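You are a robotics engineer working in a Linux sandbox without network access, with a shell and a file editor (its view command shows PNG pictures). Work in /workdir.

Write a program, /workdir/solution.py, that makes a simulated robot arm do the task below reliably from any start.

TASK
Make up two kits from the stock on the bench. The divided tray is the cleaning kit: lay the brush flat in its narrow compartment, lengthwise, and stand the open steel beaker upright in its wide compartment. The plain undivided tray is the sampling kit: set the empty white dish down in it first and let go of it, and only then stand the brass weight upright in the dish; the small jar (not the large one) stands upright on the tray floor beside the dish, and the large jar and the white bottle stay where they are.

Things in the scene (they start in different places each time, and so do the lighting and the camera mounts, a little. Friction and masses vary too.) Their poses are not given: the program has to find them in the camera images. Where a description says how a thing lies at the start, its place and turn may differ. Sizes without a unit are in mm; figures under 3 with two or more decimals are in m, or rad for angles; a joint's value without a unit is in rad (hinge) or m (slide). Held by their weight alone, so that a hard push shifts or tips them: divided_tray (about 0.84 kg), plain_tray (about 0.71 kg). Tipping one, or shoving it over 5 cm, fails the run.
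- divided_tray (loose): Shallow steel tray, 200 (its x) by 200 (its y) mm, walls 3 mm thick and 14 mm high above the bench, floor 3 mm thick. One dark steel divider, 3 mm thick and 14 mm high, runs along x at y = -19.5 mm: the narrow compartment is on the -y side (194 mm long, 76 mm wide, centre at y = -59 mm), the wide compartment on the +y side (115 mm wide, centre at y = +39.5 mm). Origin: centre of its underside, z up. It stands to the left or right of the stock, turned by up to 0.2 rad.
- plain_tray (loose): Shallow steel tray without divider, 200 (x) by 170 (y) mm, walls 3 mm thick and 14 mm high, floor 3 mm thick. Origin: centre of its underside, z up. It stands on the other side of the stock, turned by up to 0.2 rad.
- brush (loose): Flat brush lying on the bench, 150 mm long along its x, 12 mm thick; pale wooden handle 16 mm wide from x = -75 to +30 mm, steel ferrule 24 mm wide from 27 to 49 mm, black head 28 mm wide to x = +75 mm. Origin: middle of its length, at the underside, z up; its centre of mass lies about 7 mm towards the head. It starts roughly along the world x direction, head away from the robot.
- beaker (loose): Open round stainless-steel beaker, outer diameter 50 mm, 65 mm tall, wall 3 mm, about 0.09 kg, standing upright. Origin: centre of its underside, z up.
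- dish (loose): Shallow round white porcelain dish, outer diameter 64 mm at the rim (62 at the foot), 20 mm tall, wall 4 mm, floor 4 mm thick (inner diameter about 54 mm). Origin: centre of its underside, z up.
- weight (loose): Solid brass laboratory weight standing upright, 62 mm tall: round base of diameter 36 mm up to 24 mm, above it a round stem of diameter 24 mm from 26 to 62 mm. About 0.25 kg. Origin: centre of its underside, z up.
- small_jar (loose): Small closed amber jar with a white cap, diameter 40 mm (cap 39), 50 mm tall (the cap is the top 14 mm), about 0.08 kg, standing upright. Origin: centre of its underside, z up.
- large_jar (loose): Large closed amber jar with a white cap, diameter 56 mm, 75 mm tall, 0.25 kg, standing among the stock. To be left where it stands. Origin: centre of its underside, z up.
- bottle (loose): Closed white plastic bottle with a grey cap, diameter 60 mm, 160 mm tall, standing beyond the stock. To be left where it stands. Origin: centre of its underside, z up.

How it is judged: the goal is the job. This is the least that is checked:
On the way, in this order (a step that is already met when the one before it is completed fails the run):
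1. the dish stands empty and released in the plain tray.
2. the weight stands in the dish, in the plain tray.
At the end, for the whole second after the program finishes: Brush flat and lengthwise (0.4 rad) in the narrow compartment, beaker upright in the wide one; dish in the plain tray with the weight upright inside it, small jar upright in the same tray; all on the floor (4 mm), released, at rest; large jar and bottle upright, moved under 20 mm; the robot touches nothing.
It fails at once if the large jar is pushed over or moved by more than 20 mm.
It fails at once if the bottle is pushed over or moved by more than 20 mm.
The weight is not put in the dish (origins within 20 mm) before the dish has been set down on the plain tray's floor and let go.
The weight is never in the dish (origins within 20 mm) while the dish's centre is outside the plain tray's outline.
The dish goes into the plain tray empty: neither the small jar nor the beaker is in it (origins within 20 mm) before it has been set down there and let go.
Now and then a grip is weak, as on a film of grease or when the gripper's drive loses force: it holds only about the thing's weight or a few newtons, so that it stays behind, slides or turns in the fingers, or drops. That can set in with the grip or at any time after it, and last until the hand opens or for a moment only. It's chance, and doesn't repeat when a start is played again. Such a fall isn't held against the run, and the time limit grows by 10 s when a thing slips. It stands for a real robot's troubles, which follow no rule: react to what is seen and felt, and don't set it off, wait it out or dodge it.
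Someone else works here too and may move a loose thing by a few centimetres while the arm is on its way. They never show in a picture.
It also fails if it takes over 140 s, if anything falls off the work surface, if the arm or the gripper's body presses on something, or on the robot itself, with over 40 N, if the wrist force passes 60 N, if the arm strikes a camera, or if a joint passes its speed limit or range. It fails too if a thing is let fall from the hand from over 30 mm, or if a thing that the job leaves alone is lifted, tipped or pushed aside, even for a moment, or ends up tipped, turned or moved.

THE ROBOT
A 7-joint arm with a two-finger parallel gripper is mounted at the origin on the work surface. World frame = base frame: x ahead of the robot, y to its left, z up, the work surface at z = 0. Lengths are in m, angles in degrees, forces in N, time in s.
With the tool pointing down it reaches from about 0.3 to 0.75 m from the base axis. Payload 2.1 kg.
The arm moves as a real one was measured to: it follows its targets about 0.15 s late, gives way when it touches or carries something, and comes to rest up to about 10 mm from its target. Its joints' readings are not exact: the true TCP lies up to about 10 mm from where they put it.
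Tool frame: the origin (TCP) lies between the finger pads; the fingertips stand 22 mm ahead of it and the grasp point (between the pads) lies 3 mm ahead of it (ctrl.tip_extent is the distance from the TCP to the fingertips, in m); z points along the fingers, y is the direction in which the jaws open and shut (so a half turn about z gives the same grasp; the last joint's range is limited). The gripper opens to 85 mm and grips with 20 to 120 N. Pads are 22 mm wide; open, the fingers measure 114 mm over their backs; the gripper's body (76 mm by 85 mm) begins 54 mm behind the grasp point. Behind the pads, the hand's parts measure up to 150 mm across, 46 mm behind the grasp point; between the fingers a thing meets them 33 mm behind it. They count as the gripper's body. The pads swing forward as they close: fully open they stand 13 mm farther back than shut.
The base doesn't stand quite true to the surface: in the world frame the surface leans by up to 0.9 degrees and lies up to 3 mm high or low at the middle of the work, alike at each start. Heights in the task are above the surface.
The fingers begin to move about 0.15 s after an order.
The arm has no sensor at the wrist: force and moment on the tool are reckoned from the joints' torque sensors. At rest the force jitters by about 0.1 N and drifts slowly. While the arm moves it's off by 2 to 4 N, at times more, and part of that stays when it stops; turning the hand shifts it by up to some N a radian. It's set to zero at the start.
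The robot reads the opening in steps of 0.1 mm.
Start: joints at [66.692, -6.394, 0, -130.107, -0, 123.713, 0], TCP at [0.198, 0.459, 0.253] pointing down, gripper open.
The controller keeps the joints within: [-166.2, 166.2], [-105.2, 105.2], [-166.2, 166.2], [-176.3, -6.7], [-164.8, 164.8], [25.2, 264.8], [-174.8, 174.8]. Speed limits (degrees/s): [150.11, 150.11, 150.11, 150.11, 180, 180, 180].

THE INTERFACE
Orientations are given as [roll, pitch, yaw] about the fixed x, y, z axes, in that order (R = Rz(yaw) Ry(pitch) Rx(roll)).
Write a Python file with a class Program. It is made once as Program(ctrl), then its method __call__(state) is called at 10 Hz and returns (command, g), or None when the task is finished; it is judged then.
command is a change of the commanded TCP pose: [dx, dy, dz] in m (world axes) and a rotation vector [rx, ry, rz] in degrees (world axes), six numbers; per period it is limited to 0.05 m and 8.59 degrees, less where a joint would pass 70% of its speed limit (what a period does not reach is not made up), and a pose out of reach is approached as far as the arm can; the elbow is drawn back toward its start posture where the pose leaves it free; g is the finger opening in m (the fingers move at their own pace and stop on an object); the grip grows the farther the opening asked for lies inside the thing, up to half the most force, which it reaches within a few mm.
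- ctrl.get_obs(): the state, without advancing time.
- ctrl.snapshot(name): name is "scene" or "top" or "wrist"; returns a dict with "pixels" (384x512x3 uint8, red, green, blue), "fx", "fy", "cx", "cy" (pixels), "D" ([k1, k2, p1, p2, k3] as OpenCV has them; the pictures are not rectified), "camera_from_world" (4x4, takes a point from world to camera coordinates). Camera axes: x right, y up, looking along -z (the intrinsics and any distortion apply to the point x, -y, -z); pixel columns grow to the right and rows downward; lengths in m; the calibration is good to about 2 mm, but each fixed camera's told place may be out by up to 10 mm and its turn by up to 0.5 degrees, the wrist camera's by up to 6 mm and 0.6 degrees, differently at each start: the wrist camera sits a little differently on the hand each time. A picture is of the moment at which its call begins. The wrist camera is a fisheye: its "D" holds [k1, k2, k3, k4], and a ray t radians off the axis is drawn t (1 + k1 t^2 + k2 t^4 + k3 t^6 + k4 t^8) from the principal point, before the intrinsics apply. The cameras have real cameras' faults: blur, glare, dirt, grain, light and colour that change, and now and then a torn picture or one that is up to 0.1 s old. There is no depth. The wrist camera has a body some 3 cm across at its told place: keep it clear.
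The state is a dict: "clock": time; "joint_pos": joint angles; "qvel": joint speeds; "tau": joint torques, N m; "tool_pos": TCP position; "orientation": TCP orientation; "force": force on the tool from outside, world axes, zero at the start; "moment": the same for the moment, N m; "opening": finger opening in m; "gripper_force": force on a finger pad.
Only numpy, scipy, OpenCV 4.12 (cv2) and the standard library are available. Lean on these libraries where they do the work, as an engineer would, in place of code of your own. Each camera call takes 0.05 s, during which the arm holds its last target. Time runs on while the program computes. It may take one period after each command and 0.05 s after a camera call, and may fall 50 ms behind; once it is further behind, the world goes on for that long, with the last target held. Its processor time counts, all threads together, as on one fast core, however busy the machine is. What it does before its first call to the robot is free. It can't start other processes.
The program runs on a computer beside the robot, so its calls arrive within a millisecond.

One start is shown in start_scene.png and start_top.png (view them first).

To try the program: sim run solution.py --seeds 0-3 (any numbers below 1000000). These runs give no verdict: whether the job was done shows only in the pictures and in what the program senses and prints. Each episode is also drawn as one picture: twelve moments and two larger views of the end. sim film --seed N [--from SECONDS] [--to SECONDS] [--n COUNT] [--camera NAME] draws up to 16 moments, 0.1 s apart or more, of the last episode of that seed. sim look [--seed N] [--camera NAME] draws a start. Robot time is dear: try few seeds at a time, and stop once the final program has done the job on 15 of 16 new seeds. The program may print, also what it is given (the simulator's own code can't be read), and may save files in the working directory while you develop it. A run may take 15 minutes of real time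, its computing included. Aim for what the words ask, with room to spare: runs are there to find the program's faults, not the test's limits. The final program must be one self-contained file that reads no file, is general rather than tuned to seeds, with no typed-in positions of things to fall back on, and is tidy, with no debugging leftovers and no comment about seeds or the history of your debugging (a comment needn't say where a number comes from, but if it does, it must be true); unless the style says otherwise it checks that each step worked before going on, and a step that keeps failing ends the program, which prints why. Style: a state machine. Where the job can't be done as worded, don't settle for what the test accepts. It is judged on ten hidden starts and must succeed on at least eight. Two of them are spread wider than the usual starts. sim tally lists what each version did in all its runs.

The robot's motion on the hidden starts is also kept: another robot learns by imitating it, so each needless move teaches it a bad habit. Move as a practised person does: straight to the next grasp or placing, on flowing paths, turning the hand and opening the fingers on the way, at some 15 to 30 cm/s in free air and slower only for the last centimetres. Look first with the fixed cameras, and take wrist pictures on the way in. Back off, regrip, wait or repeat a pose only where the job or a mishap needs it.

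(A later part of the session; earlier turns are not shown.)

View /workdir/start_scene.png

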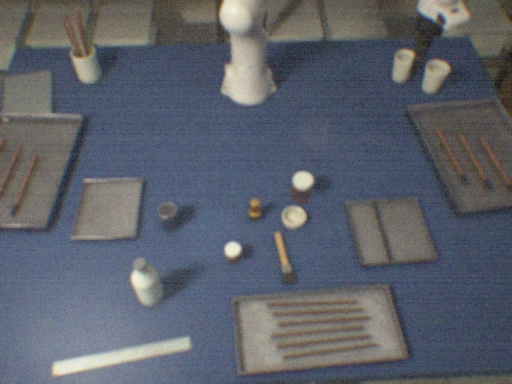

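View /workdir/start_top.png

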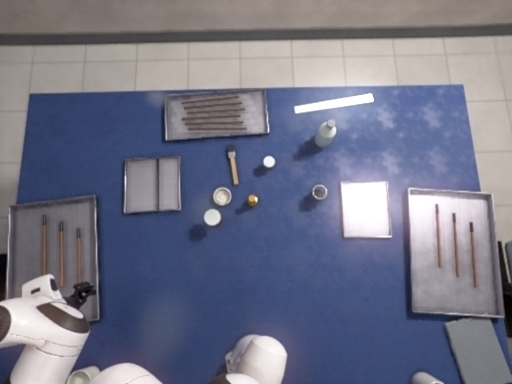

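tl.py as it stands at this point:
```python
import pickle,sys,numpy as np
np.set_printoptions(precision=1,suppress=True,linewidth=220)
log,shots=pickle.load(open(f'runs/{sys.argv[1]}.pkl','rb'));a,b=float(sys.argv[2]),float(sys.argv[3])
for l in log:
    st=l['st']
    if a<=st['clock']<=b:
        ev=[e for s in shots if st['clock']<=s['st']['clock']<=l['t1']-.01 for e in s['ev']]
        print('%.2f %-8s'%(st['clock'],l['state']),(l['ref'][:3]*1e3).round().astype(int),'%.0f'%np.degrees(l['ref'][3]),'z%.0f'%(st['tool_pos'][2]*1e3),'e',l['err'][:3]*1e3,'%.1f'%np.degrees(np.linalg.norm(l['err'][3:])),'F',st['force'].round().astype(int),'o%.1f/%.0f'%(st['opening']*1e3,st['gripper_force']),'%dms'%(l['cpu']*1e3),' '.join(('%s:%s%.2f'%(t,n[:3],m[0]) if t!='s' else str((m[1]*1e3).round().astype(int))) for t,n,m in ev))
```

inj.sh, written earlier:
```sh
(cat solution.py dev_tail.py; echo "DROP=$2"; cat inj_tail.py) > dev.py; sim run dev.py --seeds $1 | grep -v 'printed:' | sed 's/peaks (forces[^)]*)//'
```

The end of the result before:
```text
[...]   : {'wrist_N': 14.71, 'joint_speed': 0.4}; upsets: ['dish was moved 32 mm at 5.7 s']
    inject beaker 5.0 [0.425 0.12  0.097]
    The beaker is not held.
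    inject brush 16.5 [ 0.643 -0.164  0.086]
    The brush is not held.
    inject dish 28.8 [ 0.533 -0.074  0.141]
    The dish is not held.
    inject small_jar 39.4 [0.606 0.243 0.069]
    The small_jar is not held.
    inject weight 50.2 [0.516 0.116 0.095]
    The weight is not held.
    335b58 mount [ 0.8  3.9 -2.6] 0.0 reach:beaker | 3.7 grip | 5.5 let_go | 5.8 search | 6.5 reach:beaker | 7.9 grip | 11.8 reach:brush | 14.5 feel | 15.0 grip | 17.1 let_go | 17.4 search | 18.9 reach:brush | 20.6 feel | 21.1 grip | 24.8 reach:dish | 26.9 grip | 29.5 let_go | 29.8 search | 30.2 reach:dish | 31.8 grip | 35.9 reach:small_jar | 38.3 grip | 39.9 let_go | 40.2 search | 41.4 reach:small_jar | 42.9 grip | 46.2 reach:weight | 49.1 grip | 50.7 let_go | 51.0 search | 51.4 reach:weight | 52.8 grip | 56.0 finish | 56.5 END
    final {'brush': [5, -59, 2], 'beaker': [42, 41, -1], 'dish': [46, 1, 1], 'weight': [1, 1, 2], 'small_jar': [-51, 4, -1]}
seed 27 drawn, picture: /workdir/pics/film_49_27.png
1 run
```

```bash
cd /workdir && cat > inj_tail.py <<'E'

_Q=Program
class Program(_Q):
    inj={}; tl=0
    def follow(s,*a,**k):
        super().follow(*a,**k)
        n=s.name
        if s.state==s.carry and n in DROP and (n not in s.inj or s.arm.now-s.inj[n]<1.0):
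            if s.path.done>DROP[n][0]*s.path.length and DROP[n][1]:
                s.tl=min(s.tl+0.08,DROP[n][1]); s.path.done-=s.speed*DT*0.9; s.ref=s.path.at(s.path.done); s.ref[4]+=s.tl
        else: s.tl=0
    def __call__(s,st):
        r=super().__call__(st)
        if r is None: return r
        n=s.name
        if s.state==s.carry and n in DROP and n not in s.inj and s.path.done>DROP[n][0]*s.path.length and s.tl>=DROP[n][1]:
            s.inj[n]=st['clock']; s.w=s.width; print('inject',n,round(st['clock'],1),np.round(st['tool_pos'],3))
        if any(0<=st['clock']-t<0.25 for t in s.inj.values()): return r[0],s.w+0.004
        return r
E
bash inj.sh 27 "dict(beaker=(0.3,0.9),small_jar=(0.25,0.9),weight=(0.25,1.0))"
```

```text
seed 27: ran (99.84 s, 1.19 s of it while the program computed)
  : {'wrist_N': 11.01, 'joint_speed': 0.63}; upsets: ['dish was moved 32 mm at 11.9 s']
    inject beaker 6.5 [0.416 0.062 0.096]
    The beaker is not held.
    inject small_jar 34.0 [0.558 0.269 0.081]
    The small_jar is not held.
    inject weight 42.3 [0.545 0.154 0.102]
    The weight is not held.
    The weight is not held.
    The weight is not held.
    The small_jar is not held.
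    The small_jar is not held.
    The small_jar is not held.
    The small_jar is not held.
    Stopped: could not pick up the small_jar in 6 tries
    335b58 mount [ 0.8  3.9 -2.6] 0.0 reach:beaker | 3.8 grip | 7.2 let_go | 7.5 search | 7.9 reach:beaker | 10.6 grip | 14.5 reach:brush | 17.3 feel | 17.7 grip | 21.8 reach:dish | 24.0 grip | 29.1 reach:small_jar | 31.6 grip | 34.7 let_go | 35.0 search | 37.9 reach:weight | 39.8 grip | 42.9 let_go | 43.2 search | 45.1 reach:weight | 46.6 grip | 47.3 let_go | 47.6 search | 49.7 reach:weight | 52.3 grip | 58.3 reach:weight | 60.8 grip | 61.3 let_go | 61.3 search | 62.2 reach:weight | 63.3 grip | 66.5 reach:small_jar | 69.0 grip | 69.7 let_go | 70.0 search | 72.1 reach:small_jar | 75.5 grip | 81.3 reach:small_jar | 86.2 grip | 87.0 let_go | 87.2 search | 88.4 reach:small_jar | 91.0 grip | 91.7 let_go | 92.0 search | 93.1 reach:small_jar | 95.8 grip | 96.5 let_go | 96.8 search | 98.0 reach:small_jar
    final {'brush': [6, -62, 4], 'beaker': [5, 42, -1], 'dish': [45, -2, 2], 'weight': [6, 4, 2], 'small_jar': [214, 22, 0]}
seed 27 drawn, picture: /workdir/pics/film_50_27.png
1 run
```

```bash
cd /workdir && cat vw.py; python3 vw.py 335b58 "[7.6,10,35.2,37,43.5,44.8,46.3,48.5,49.4,52,57.8,60.3]" z
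```

View /workdir/pics/film_50_27.png

View /tmp/a.png

```text
import sys
from ld import *
import solution as s
def view(x):
    a=s.Arm(x['st']);me=x['me'] if x['me'] is not None else np.zeros(3)
    return a,s.View([x['shot']],a.R@me)
if __name__=='__main__':
  log,shots=run(sys.argv[1]);ims=[];zoom=len(sys.argv)>3
  W=[x for x in shots if x['cam']=='wrist']
  for t in eval(sys.argv[2]):
    x=min(W,key=lambda x:abs(x['st']['clock']-t));a,v=view(x);f=3 if zoom else 1
    im=cv2.resize((x['shot']['pixels']*1.3).clip(0,255).astype('u1'),None,fx=f,fy=f,interpolation=2)
    last={n:m for tg,n,m in x['ev'] if tg=='f'}
    for n,m in last.items():
      e=s.edges_of(n,(v.eye-m[1])@s.rot(m[2]))
      if len(e):
       for u in v.project(e[:,:3]@s.rot(m[2]).T+m[1]): cv2.circle(im,tuple((u*f+(f-1)/2).round().astype(int)),int(zoom),(255,0,0),-1)
    if zoom:
      n=sys.argv[3] if sys.argv[3] in s.PARTS else x['name'];p=last[n][1] if n in last else x['things'][n][0]
      c=(v.project(p+s.UP*s.HEIGHT[n]*.6)*f);im=cv2.getRectSubPix(im,(500,500),tuple(c))
    cv2.putText(im,'%.2f %s %s'%(x['st']['clock'],x['state'],' '.join('%s%.2f'%(n[:3],m[0]) for n,m in last.items())),(5,15),0,.5,(255,255,0));ims.append(im)
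  save('/tmp/a.png',mont(ims,4))
```

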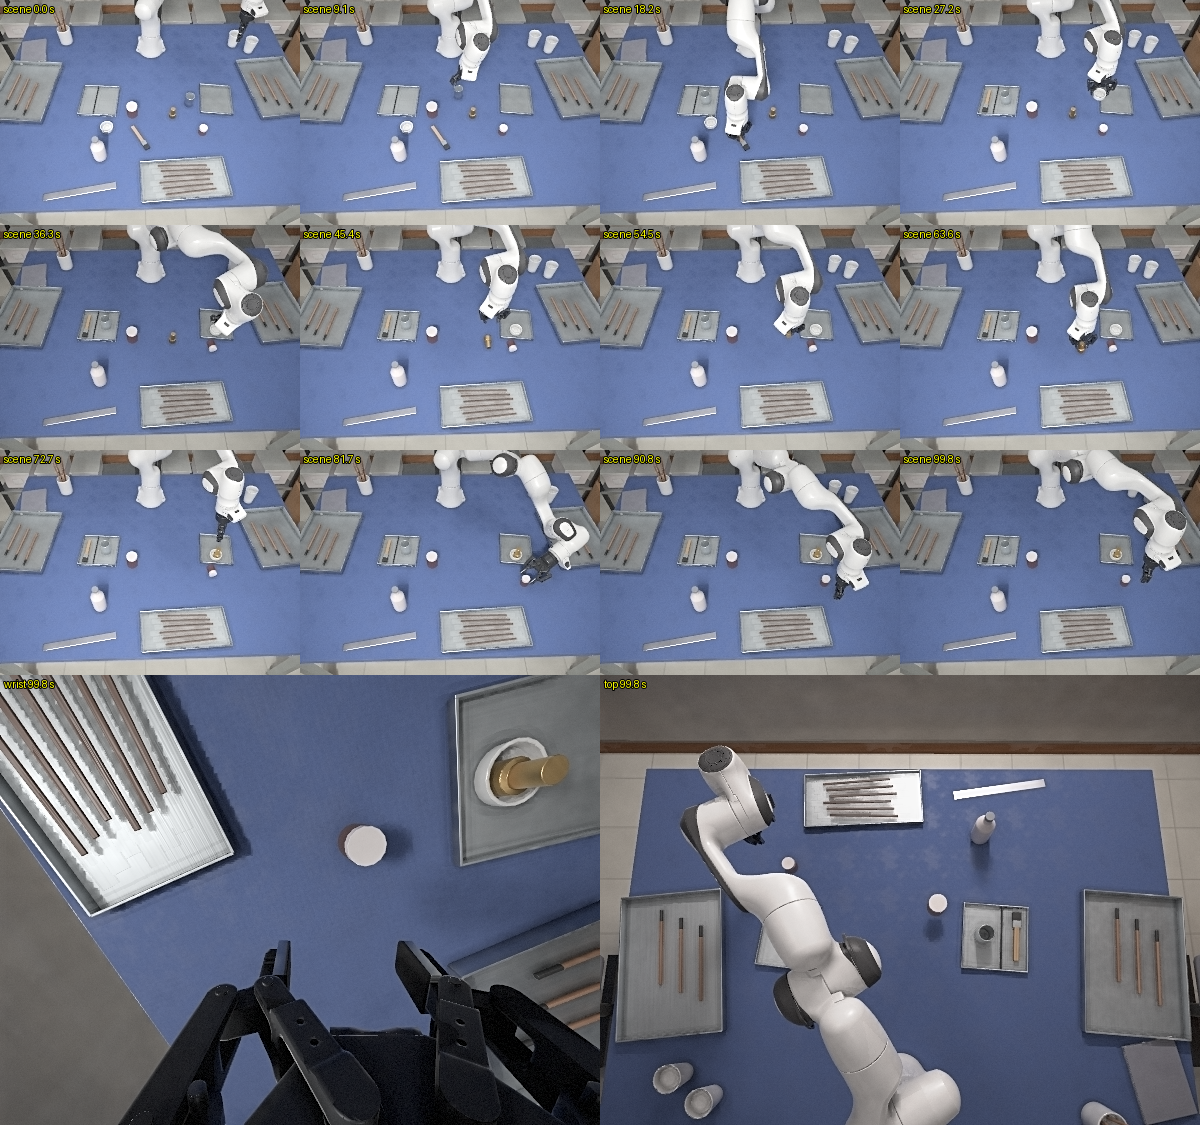

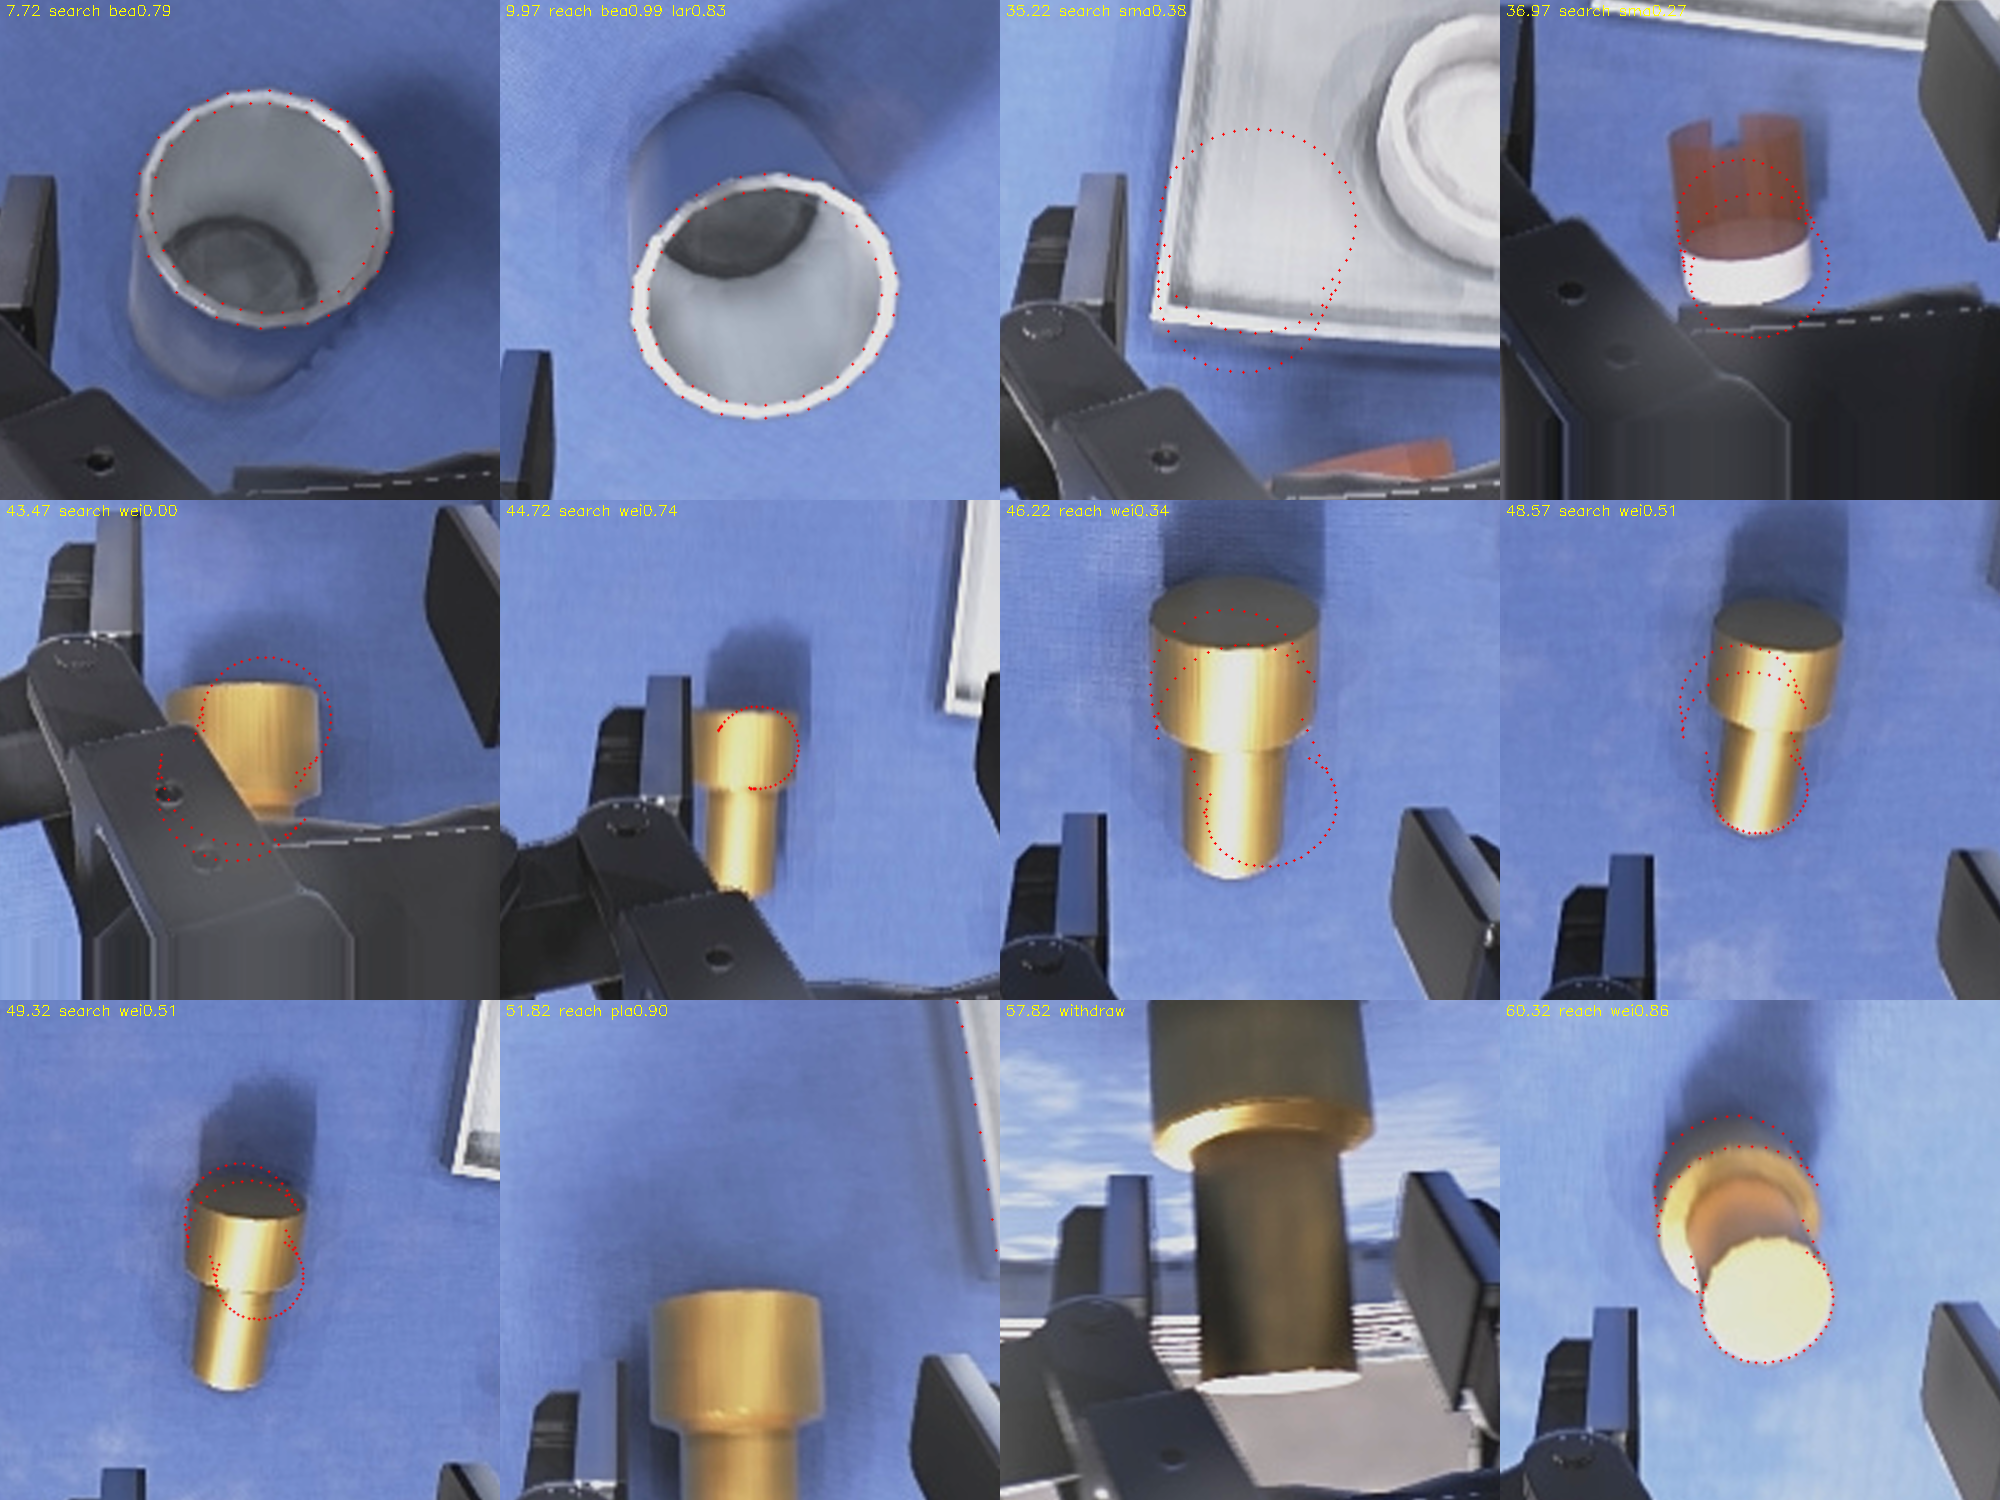

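```bash
cd /workdir && python3 tl.py 335b58 60 61.5; python3 tl.py 335b58 80 87.2 | awk 'NR%3==0'; cat > t14.py <<'E'
from vw import *
import time
log,shots=run(sys.argv[1])
for x in shots:
    if x['cam']!='wrist' or x['state']!='search' or x['name'] not in s.TOPPLES: continue
    a,v=view(x);n=x['name']
    v.hide([p@a.R.T+a.pos for p in s.hand_shadow(min(a.opening,.085))])
    b=s.Bench({k:s.Match(1,p,y) for k,(p,y) in x['things'].items()},np.zeros((0,7)))
    pos=b.floor(b[n].pos);b.hide_others(v,n)
    t=time.process_time()
    u=v.match(n,pos,[0],0.13,0.003); f=v.fit(n,u.pos,0,0.011);f=v.fit(n,f.pos,0,0.004)
    t1=time.process_time()
    l=b.find_lying(v,n,pos,np.arange(24)*np.pi/12,0.16,0.004);l2=b.find_lying(v,n,l.pos,l.yaw+np.linspace(-.2,.2,5),0.012,0.002)
    print('%.1f %s z%.2f up %.2f fit %.2f %s ly %.2f %.2f %s %.2f  cpu %.0f %.0f'%(a.now,n,a.pos[2],u.score,f.score,(u.pos*1e3).round(),l.score,l2.score,(l2.pos*1e3).round(),l2.yaw,(t1-t)*1e3,(time.process_time()-t1)*1e3))
E
python3 t14.py 335b58
```

```text
60.07 reach    [581 132 102] 0 z139 e [-6.2  3.   0.9] 1.2 F [-1  1  3] o48.0/0 18ms f:wei0.90 [581 130   4]
60.22 reach    [581 132  88] 0 z122 e [-3.6  2.2  1.1] 0.7 F [-1 -1  1] o48.0/0 1ms 
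60.32 reach    [581 131  76] 0 z106 e [0.5 1.9 4.1] 0.9 F [-2  1  2] o48.0/0 13ms f:wei0.86 [580 130   7]
60.47 reach    [581 131  67] 0 z82 e [ 6.5 -0.   8.9] 1.5 F [-4  0 -1] o48.0/0 1ms 
60.57 reach    [581 131  61] 0 z72 e [ 7.1 -1.   9.2] 1.4 F [-2  0 -1] o48.0/0 16ms f:wei0.86 [581 131   5]
60.72 reach    [581 131  58] 0 z62 e [ 5.5 -1.1  7.7] 1.1 F [-3 -1  2] o48.0/0 1ms 
60.82 grip     [581 130  55] 0 z57 e [ 4.3 -0.9  7.6] 1.0 F [-2 -1  2] o48.0/0 1ms 
60.92 grip     [581 130  55] 0 z52 e [ 3.2 -0.9  7.5] 1.0 F [-2  0  1] o48.0/0 1ms 
61.02 grip     [581 130  55] 0 z49 e [ 2.6 -1.2  7.6] 1.1 F [-2  0  1] o48.0/0 1ms 
61.12 grip     [581 130  55] 0 z48 e [ 2.6 -1.4  6.5] 1.1 F [-2  0  0] o42.1/0 1ms 
61.22 grip     [581 130  55] 0 z50 e [ 1.4 -1.3  5. ] 0.8 F [-5 -1  7] o28.2/52 2ms 
61.32 search   [581 130  62] 0 z51 e [ 1.  -1.5  3.9] 0.7 F [-3  0 -2] o27.2/54 15ms 
61.47 search   [581 130  76] 0 z50 e [ 1.4 -1.5  4.9] 0.7 F [-3  0 -2] o27.2/54 2ms 
80.30 carry    [638 354  47] 120 z57 e [-4.9  0.  -2.2] 0.6 F [ 0  3 -1] o37.3/61 3ms 
80.60 set_down [638 354  34] 120 z44 e [ 4.7  0.5 -0.5] 0.5 F [-2  3  0] o37.3/61 2ms 
80.90 release  [638 354  36] 120 z36 e [ 4.4  2.2 -3.7] 0.5 F [0 2 3] o37.3/61 2ms 
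81.20 withdraw [638 354  43] 120 z35 e [4.3 2.6 0.1] 0.8 F [0 4 1] o43.2/0 2ms 
81.55 reach    [638 354 105] 120 z44 e [4.1 2.8 7.6] 1.0 F [ 0  2 -1] o58.0/0 42ms f:sma0.87 [637 346   6] f:lar0.49 m:lar0.68 f:lar0.76 f:lar0.85
81.95 reach    [638 353 141] 114 z114 e [9.1 3.6 5.1] 1.6 F [-1  2  0] o58.0/0 1ms 
82.30 reach    [638 351 143] 105 z158 e [-11.6   1.7 -15.5] 0.9 F [0 1 0] o64.0/0 56ms f:sma0.00 f:bru0.48 m:bru0.33
82.70 reach    [638 350 143] 97 z149 e [-10.   -4.1  -6.1] 1.2 F [ 1  2 -1] o64.0/0 3ms 
83.05 reach    [639 345 143] 89 z144 e [ 0.8 -0.9 -1.1] 1.7 F [-1  3  2] o64.0/0 17ms f:sma0.84 [638 339   5]
83.45 reach    [638 342 143] 80 z141 e [-11.5  -4.4   1.5] 1.2 F [0 0 1] o64.0/0 1ms 
83.80 reach    [638 340 132] 73 z158 e [-34.  -17.9 -15.3] 1.3 F [ 0 -1  1] o64.0/0 22ms f:sma0.85 [639 338   5] f:wei0.68
84.20 reach    [639 338  92] 70 z147 e [-55.8 -23.5 -22.6] 1.1 F [0 0 2] o64.0/0 3ms 
84.55 reach    [638 338  85] 70 z95 e [-64.8 -28.7  -6.5] 1.5 F [-1  1  0] o64.0/0 15ms f:sma0.88 [637 339   2]
84.95 reach    [637 339  84] 70 z78 e [-58.6 -29.1   6.9] 3.1 F [0 1 0] o64.0/0 1ms 
85.30 reach    [637 340  82] 70 z83 e [-61.7 -29.8   0.8] 2.2 F [ 1  1 -1] o64.0/0 18ms f:sma0.88 [637 340   1]
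85.70 reach    [637 340  61] 70 z83 e [-64.  -30.2  -1.3] 1.7 F [1 3 0] o64.0/0 2ms 
86.05 reach    [637 340  38] 70 z56 e [-72.1 -33.7  -0.7] 0.4 F [-2  2  0] o64.0/0 1ms 
86.35 grip     [637 339  32] 70 z31 e [-71.4 -33.3   4.7] 0.4 F [-1  1  0] o64.0/0 2ms 
86.65 grip     [637 339  32] 70 z29 e [-71.8 -33.2   2.9] 0.4 F [-2  1  1] o43.4/0 1ms 
86.95 let_go   [637 339  32] 70 z30 e [-72.1 -33.4   2.2] 0.4 F [-2  1  1] o26.0/0 1ms 
7.5 beaker z0.10 up 0.55 fit 0.89 [391.  22.   5.] ly 0.42 0.31 [482. -93.  30.] 3.04  cpu 12 88
7.7 beaker z0.11 up 0.56 fit 0.85 [392.  24.   3.] ly 0.44 0.32 [415. -96.  29.] 0.20  cpu 11 87
35.0 small_jar z0.08 up 0.47 fit 0.32 [501. 257.   2.] ly 0.46 0.37 [511.  97.  22.] 0.10  cpu 11 129
35.2 small_jar z0.09 up 0.51 fit 0.32 [501. 260.   2.] ly 0.47 0.36 [511.  97.  22.] 0.10  cpu 11 128
35.5 small_jar z0.12 up 0.44 fit 0.38 [498. 260.   2.] ly 0.47 0.33 [509.  97.  22.] 6.22  cpu 9 129
35.7 small_jar z0.16 up 0.39 fit 0.39 [495. 263.   2.] ly 0.52 0.43 [521. 123.  22.] 3.87  cpu 12 147
36.0 small_jar z0.19 up 0.43 fit 0.43 [513. 353.   2.] ly 0.55 0.41 [499. 101.  22.] 6.12  cpu 12 143
36.2 small_jar z0.21 up 0.40 fit 0.36 [513. 371.   2.] ly 0.80 0.61 [573. 271.  22.] 2.03  cpu 12 117
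36.5 small_jar z0.25 up 0.43 fit 0.41 [516. 374.   2.] ly 0.82 0.90 [549. 281.  22.] 0.10  cpu 10 141
36.7 small_jar z0.23 up 0.43 fit 0.51 [486. 260.   2.] ly 0.87 0.89 [549. 279.  22.] 0.16  cpu 10 160
37.0 small_jar z0.17 up 0.46 fit 0.45 [462. 320.   2.] ly 0.86 0.86 [547. 283.  22.] 0.10  cpu 13 155
37.2 small_jar z0.20 up 0.47 fit 0.61 [459. 320.   2.] ly 0.88 0.88 [547. 283.  22.] 0.10  cpu 10 126
37.5 small_jar z0.20 up 0.47 fit 0.33 [478. 263.  10.] ly 0.88 0.88 [546. 282.  27.] 0.10  cpu 6 119
37.7 small_jar z0.20 up 0.48 fit 0.31 [478. 263.  10.] ly 0.88 0.87 [546. 284.  27.] 0.10  cpu 9 132
43.2 weight z0.11 up 0.14 fit 0.00 [536. 165.   5.] ly 0.19 0.20 [407. 261.  28.] 3.14  cpu 7 217
43.5 weight z0.11 up 0.40 fit 0.00 [533. 165.   5.] ly 0.34 0.29 [537. 181.  23.] 4.09  cpu 6 182
43.7 weight z0.13 up 0.26 fit 0.00 [533. 165.   5.] ly 0.26 0.20 [499. 127.  23.] 1.05  cpu 7 181
44.0 weight z0.16 up 0.17 fit 0.00 [533. 165.   5.] ly 0.19 0.21 [403. 263.  28.] 3.14  cpu 7 176
44.2 weight z0.18 up 0.15 fit 0.22 [425. 249.   5.] ly 0.18 0.21 [399. 263.  28.] 3.14  cpu 13 180
44.5 weight z0.20 up 0.32 fit 0.00 [530. 168.   5.] ly 0.24 0.22 [519. 157.  23.] 0.69  cpu 7 187
44.7 weight z0.21 up 0.80 fit 0.76 [536. 162.   5.] ly 0.71 0.65 [539. 179.  23.] 4.19  cpu 10 180
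45.0 weight z0.20 up 0.62 fit 0.80 [533. 162.   7.] ly 0.75 0.74 [518. 163.  25.] 0.00  cpu 6 103
47.6 weight z0.06 up 0.44 fit 0.29 [529. 168.   6.] ly 0.44 0.44 [517. 171.  24.] -0.10  cpu 6 106
47.8 weight z0.06 up 0.37 fit 0.28 [532. 168.   6.] ly 0.45 0.43 [515. 175.  24.] 6.22  cpu 7 109
48.1 weight z0.09 up 0.42 fit 0.30 [535. 171.   6.] ly 0.47 0.47 [515. 175.  24.] 6.22  cpu 8 187
48.3 weight z0.13 up 0.50 fit 0.53 [541. 168.   6.] ly 0.57 0.56 [517. 175.  24.] -0.10  cpu 11 161
48.6 weight z0.17 up 0.51 fit 0.47 [544. 168.   6.] ly 0.59 0.58 [519. 173.  24.] -0.10  cpu 8 112
48.8 weight z0.19 up 0.50 fit 0.47 [544. 168.   6.] ly 0.61 0.60 [519. 173.  24.] -0.10  cpu 8 105
49.1 weight z0.20 up 0.52 fit 0.42 [535. 168.   6.] ly 0.63 0.61 [519. 173.  24.] -0.10  cpu 7 108
49.3 weight z0.20 up 0.51 fit 0.53 [535. 168.   6.] ly 0.62 0.61 [519. 173.  24.] -0.10  cpu 8 109
49.6 weight z0.20 up 0.47 fit 0.44 [531. 167.  18.] ly 0.60 0.57 [515. 171.  36.] -0.10  cpu 7 108
61.3 weight z0.05 up 0.39 fit 0.00 [578. 133.   5.] ly 0.41 0.35 [603. 172.  24.] 4.09  cpu 5 112
61.6 weight z0.05 up 0.49 fit 0.66 [581. 133.   5.] ly 0.50 0.39 [603. 174.  24.] 4.19  cpu 7 113
61.8 weight z0.08 up 0.58 fit 0.86 [581. 130.   5.] ly 0.50 0.47 [575. 144.  23.] 5.24  cpu 8 112
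62.1 weight z0.13 up 0.69 fit 0.91 [582. 132.   5.] ly 0.55 0.51 [570. 126.  23.] 0.36  cpu 8 106
70.0 small_jar z0.05 up 0.47 fit 0.32 [463. 262.  11.] ly 0.83 0.83 [540. 290.  28.] 0.10  cpu 6 95
70.2 small_jar z0.05 up 0.46 fit 0.33 [466. 265.  11.] ly 0.72 0.73 [554. 306.  28.] 4.91  cpu 7 94
70.5 small_jar z0.08 up 0.47 fit 0.29 [469. 268.  11.] ly 0.86 0.84 [542. 288.  28.] 0.16  cpu 7 95
70.7 small_jar z0.13 up 0.45 fit 0.34 [472. 265.  11.] ly 0.84 0.86 [544. 286.  28.] 0.16  cpu 7 95
71.0 small_jar z0.16 up 0.47 fit 0.37 [475. 265.  11.] ly 0.87 0.87 [544. 288.  28.] 0.06  cpu 7 94
71.2 small_jar z0.19 up 0.47 fit 0.29 [475. 265.  11.] ly 0.87 0.86 [546. 286.  28.] 0.16  cpu 6 95
71.5 small_jar z0.20 up 0.47 fit 0.38 [478. 268.  11.] ly 0.87 0.88 [546. 284.  28.] 0.16  cpu 7 95
71.7 small_jar z0.20 up 0.47 fit 0.34 [478. 265.  11.] ly 0.87 0.87 [546. 284.  28.] 0.16  cpu 6 96
72.0 small_jar z0.20 up 0.51 fit 0.45 [632. 181.  16.] ly 0.83 0.86 [542. 284.  35.] 0.10  cpu 7 90
87.2 small_jar z0.03 up 0.92 fit 0.71 [637. 339.   2.] ly 0.52 0.41 [691. 381.  23.] 4.71  cpu 6 74
87.5 small_jar z0.04 up 0.92 fit 0.70 [637. 339.   2.] ly 0.49 0.52 [587. 377.  23.] 5.70  cpu 6 76
87.8 small_jar z0.06 up 0.92 fit 0.87 [637. 339.   2.] ly 0.50 0.41 [673. 375.  23.] 0.20  cpu 6 76
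88.0 small_jar z0.11 up 0.91 fit 0.85 [637. 339.   2.] ly 0.55 0.56 [589. 349.  23.] 6.22  cpu 7 68
88.2 small_jar z0.15 up 0.91 fit 0.88 [637. 339.   3.] ly 0.57 0.57 [589. 359.  24.] 5.92  cpu 7 70
92.0 small_jar z0.03 up 0.92 fit 0.67 [637. 339.   2.] ly 0.52 0.38 [693. 375.  23.] 5.04  cpu 7 76
92.2 small_jar z0.03 up 0.93 fit 0.66 [637. 339.   2.] ly 0.46 0.49 [587. 377.  23.] 5.70  cpu 6 76
92.5 small_jar z0.06 up 0.92 fit 0.85 [637. 339.   2.] ly 0.49 0.40 [671. 377.  23.] 0.20  cpu 6 76
92.7 small_jar z0.11 up 0.91 fit 0.84 [637. 339.   2.] ly 0.55 0.57 [587. 349.  23.] 6.22  cpu 6 71
93.0 small_jar z0.15 up 0.91 fit 0.91 [638. 338.   4.] ly 0.55 0.55 [588. 354.  24.] 6.02  cpu 7 72
96.8 small_jar z0.03 up 0.92 fit 0.74 [637. 339.   2.] ly 0.52 0.40 [693. 373.  23.] 5.04  cpu 7 78
97.0 small_jar z0.03 up 0.92 fit 0.74 [637. 339.   2.] ly 0.47 0.49 [587. 377.  23.] 5.70  cpu 7 83
97.3 small_jar z0.05 up 0.93 fit 0.91 [637. 339.   2.] ly 0.50 0.40 [675. 371.  22.] 0.20  cpu 7 77
97.5 small_jar z0.10 up 0.91 fit 0.85 [637. 339.   2.] ly 0.54 0.56 [585. 349.  23.] 6.22  cpu 7 71
97.8 small_jar z0.15 up 0.92 fit 0.87 [638. 338.   4.] ly 0.55 0.55 [588. 354.  24.] 6.02  cpu 6 70
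```

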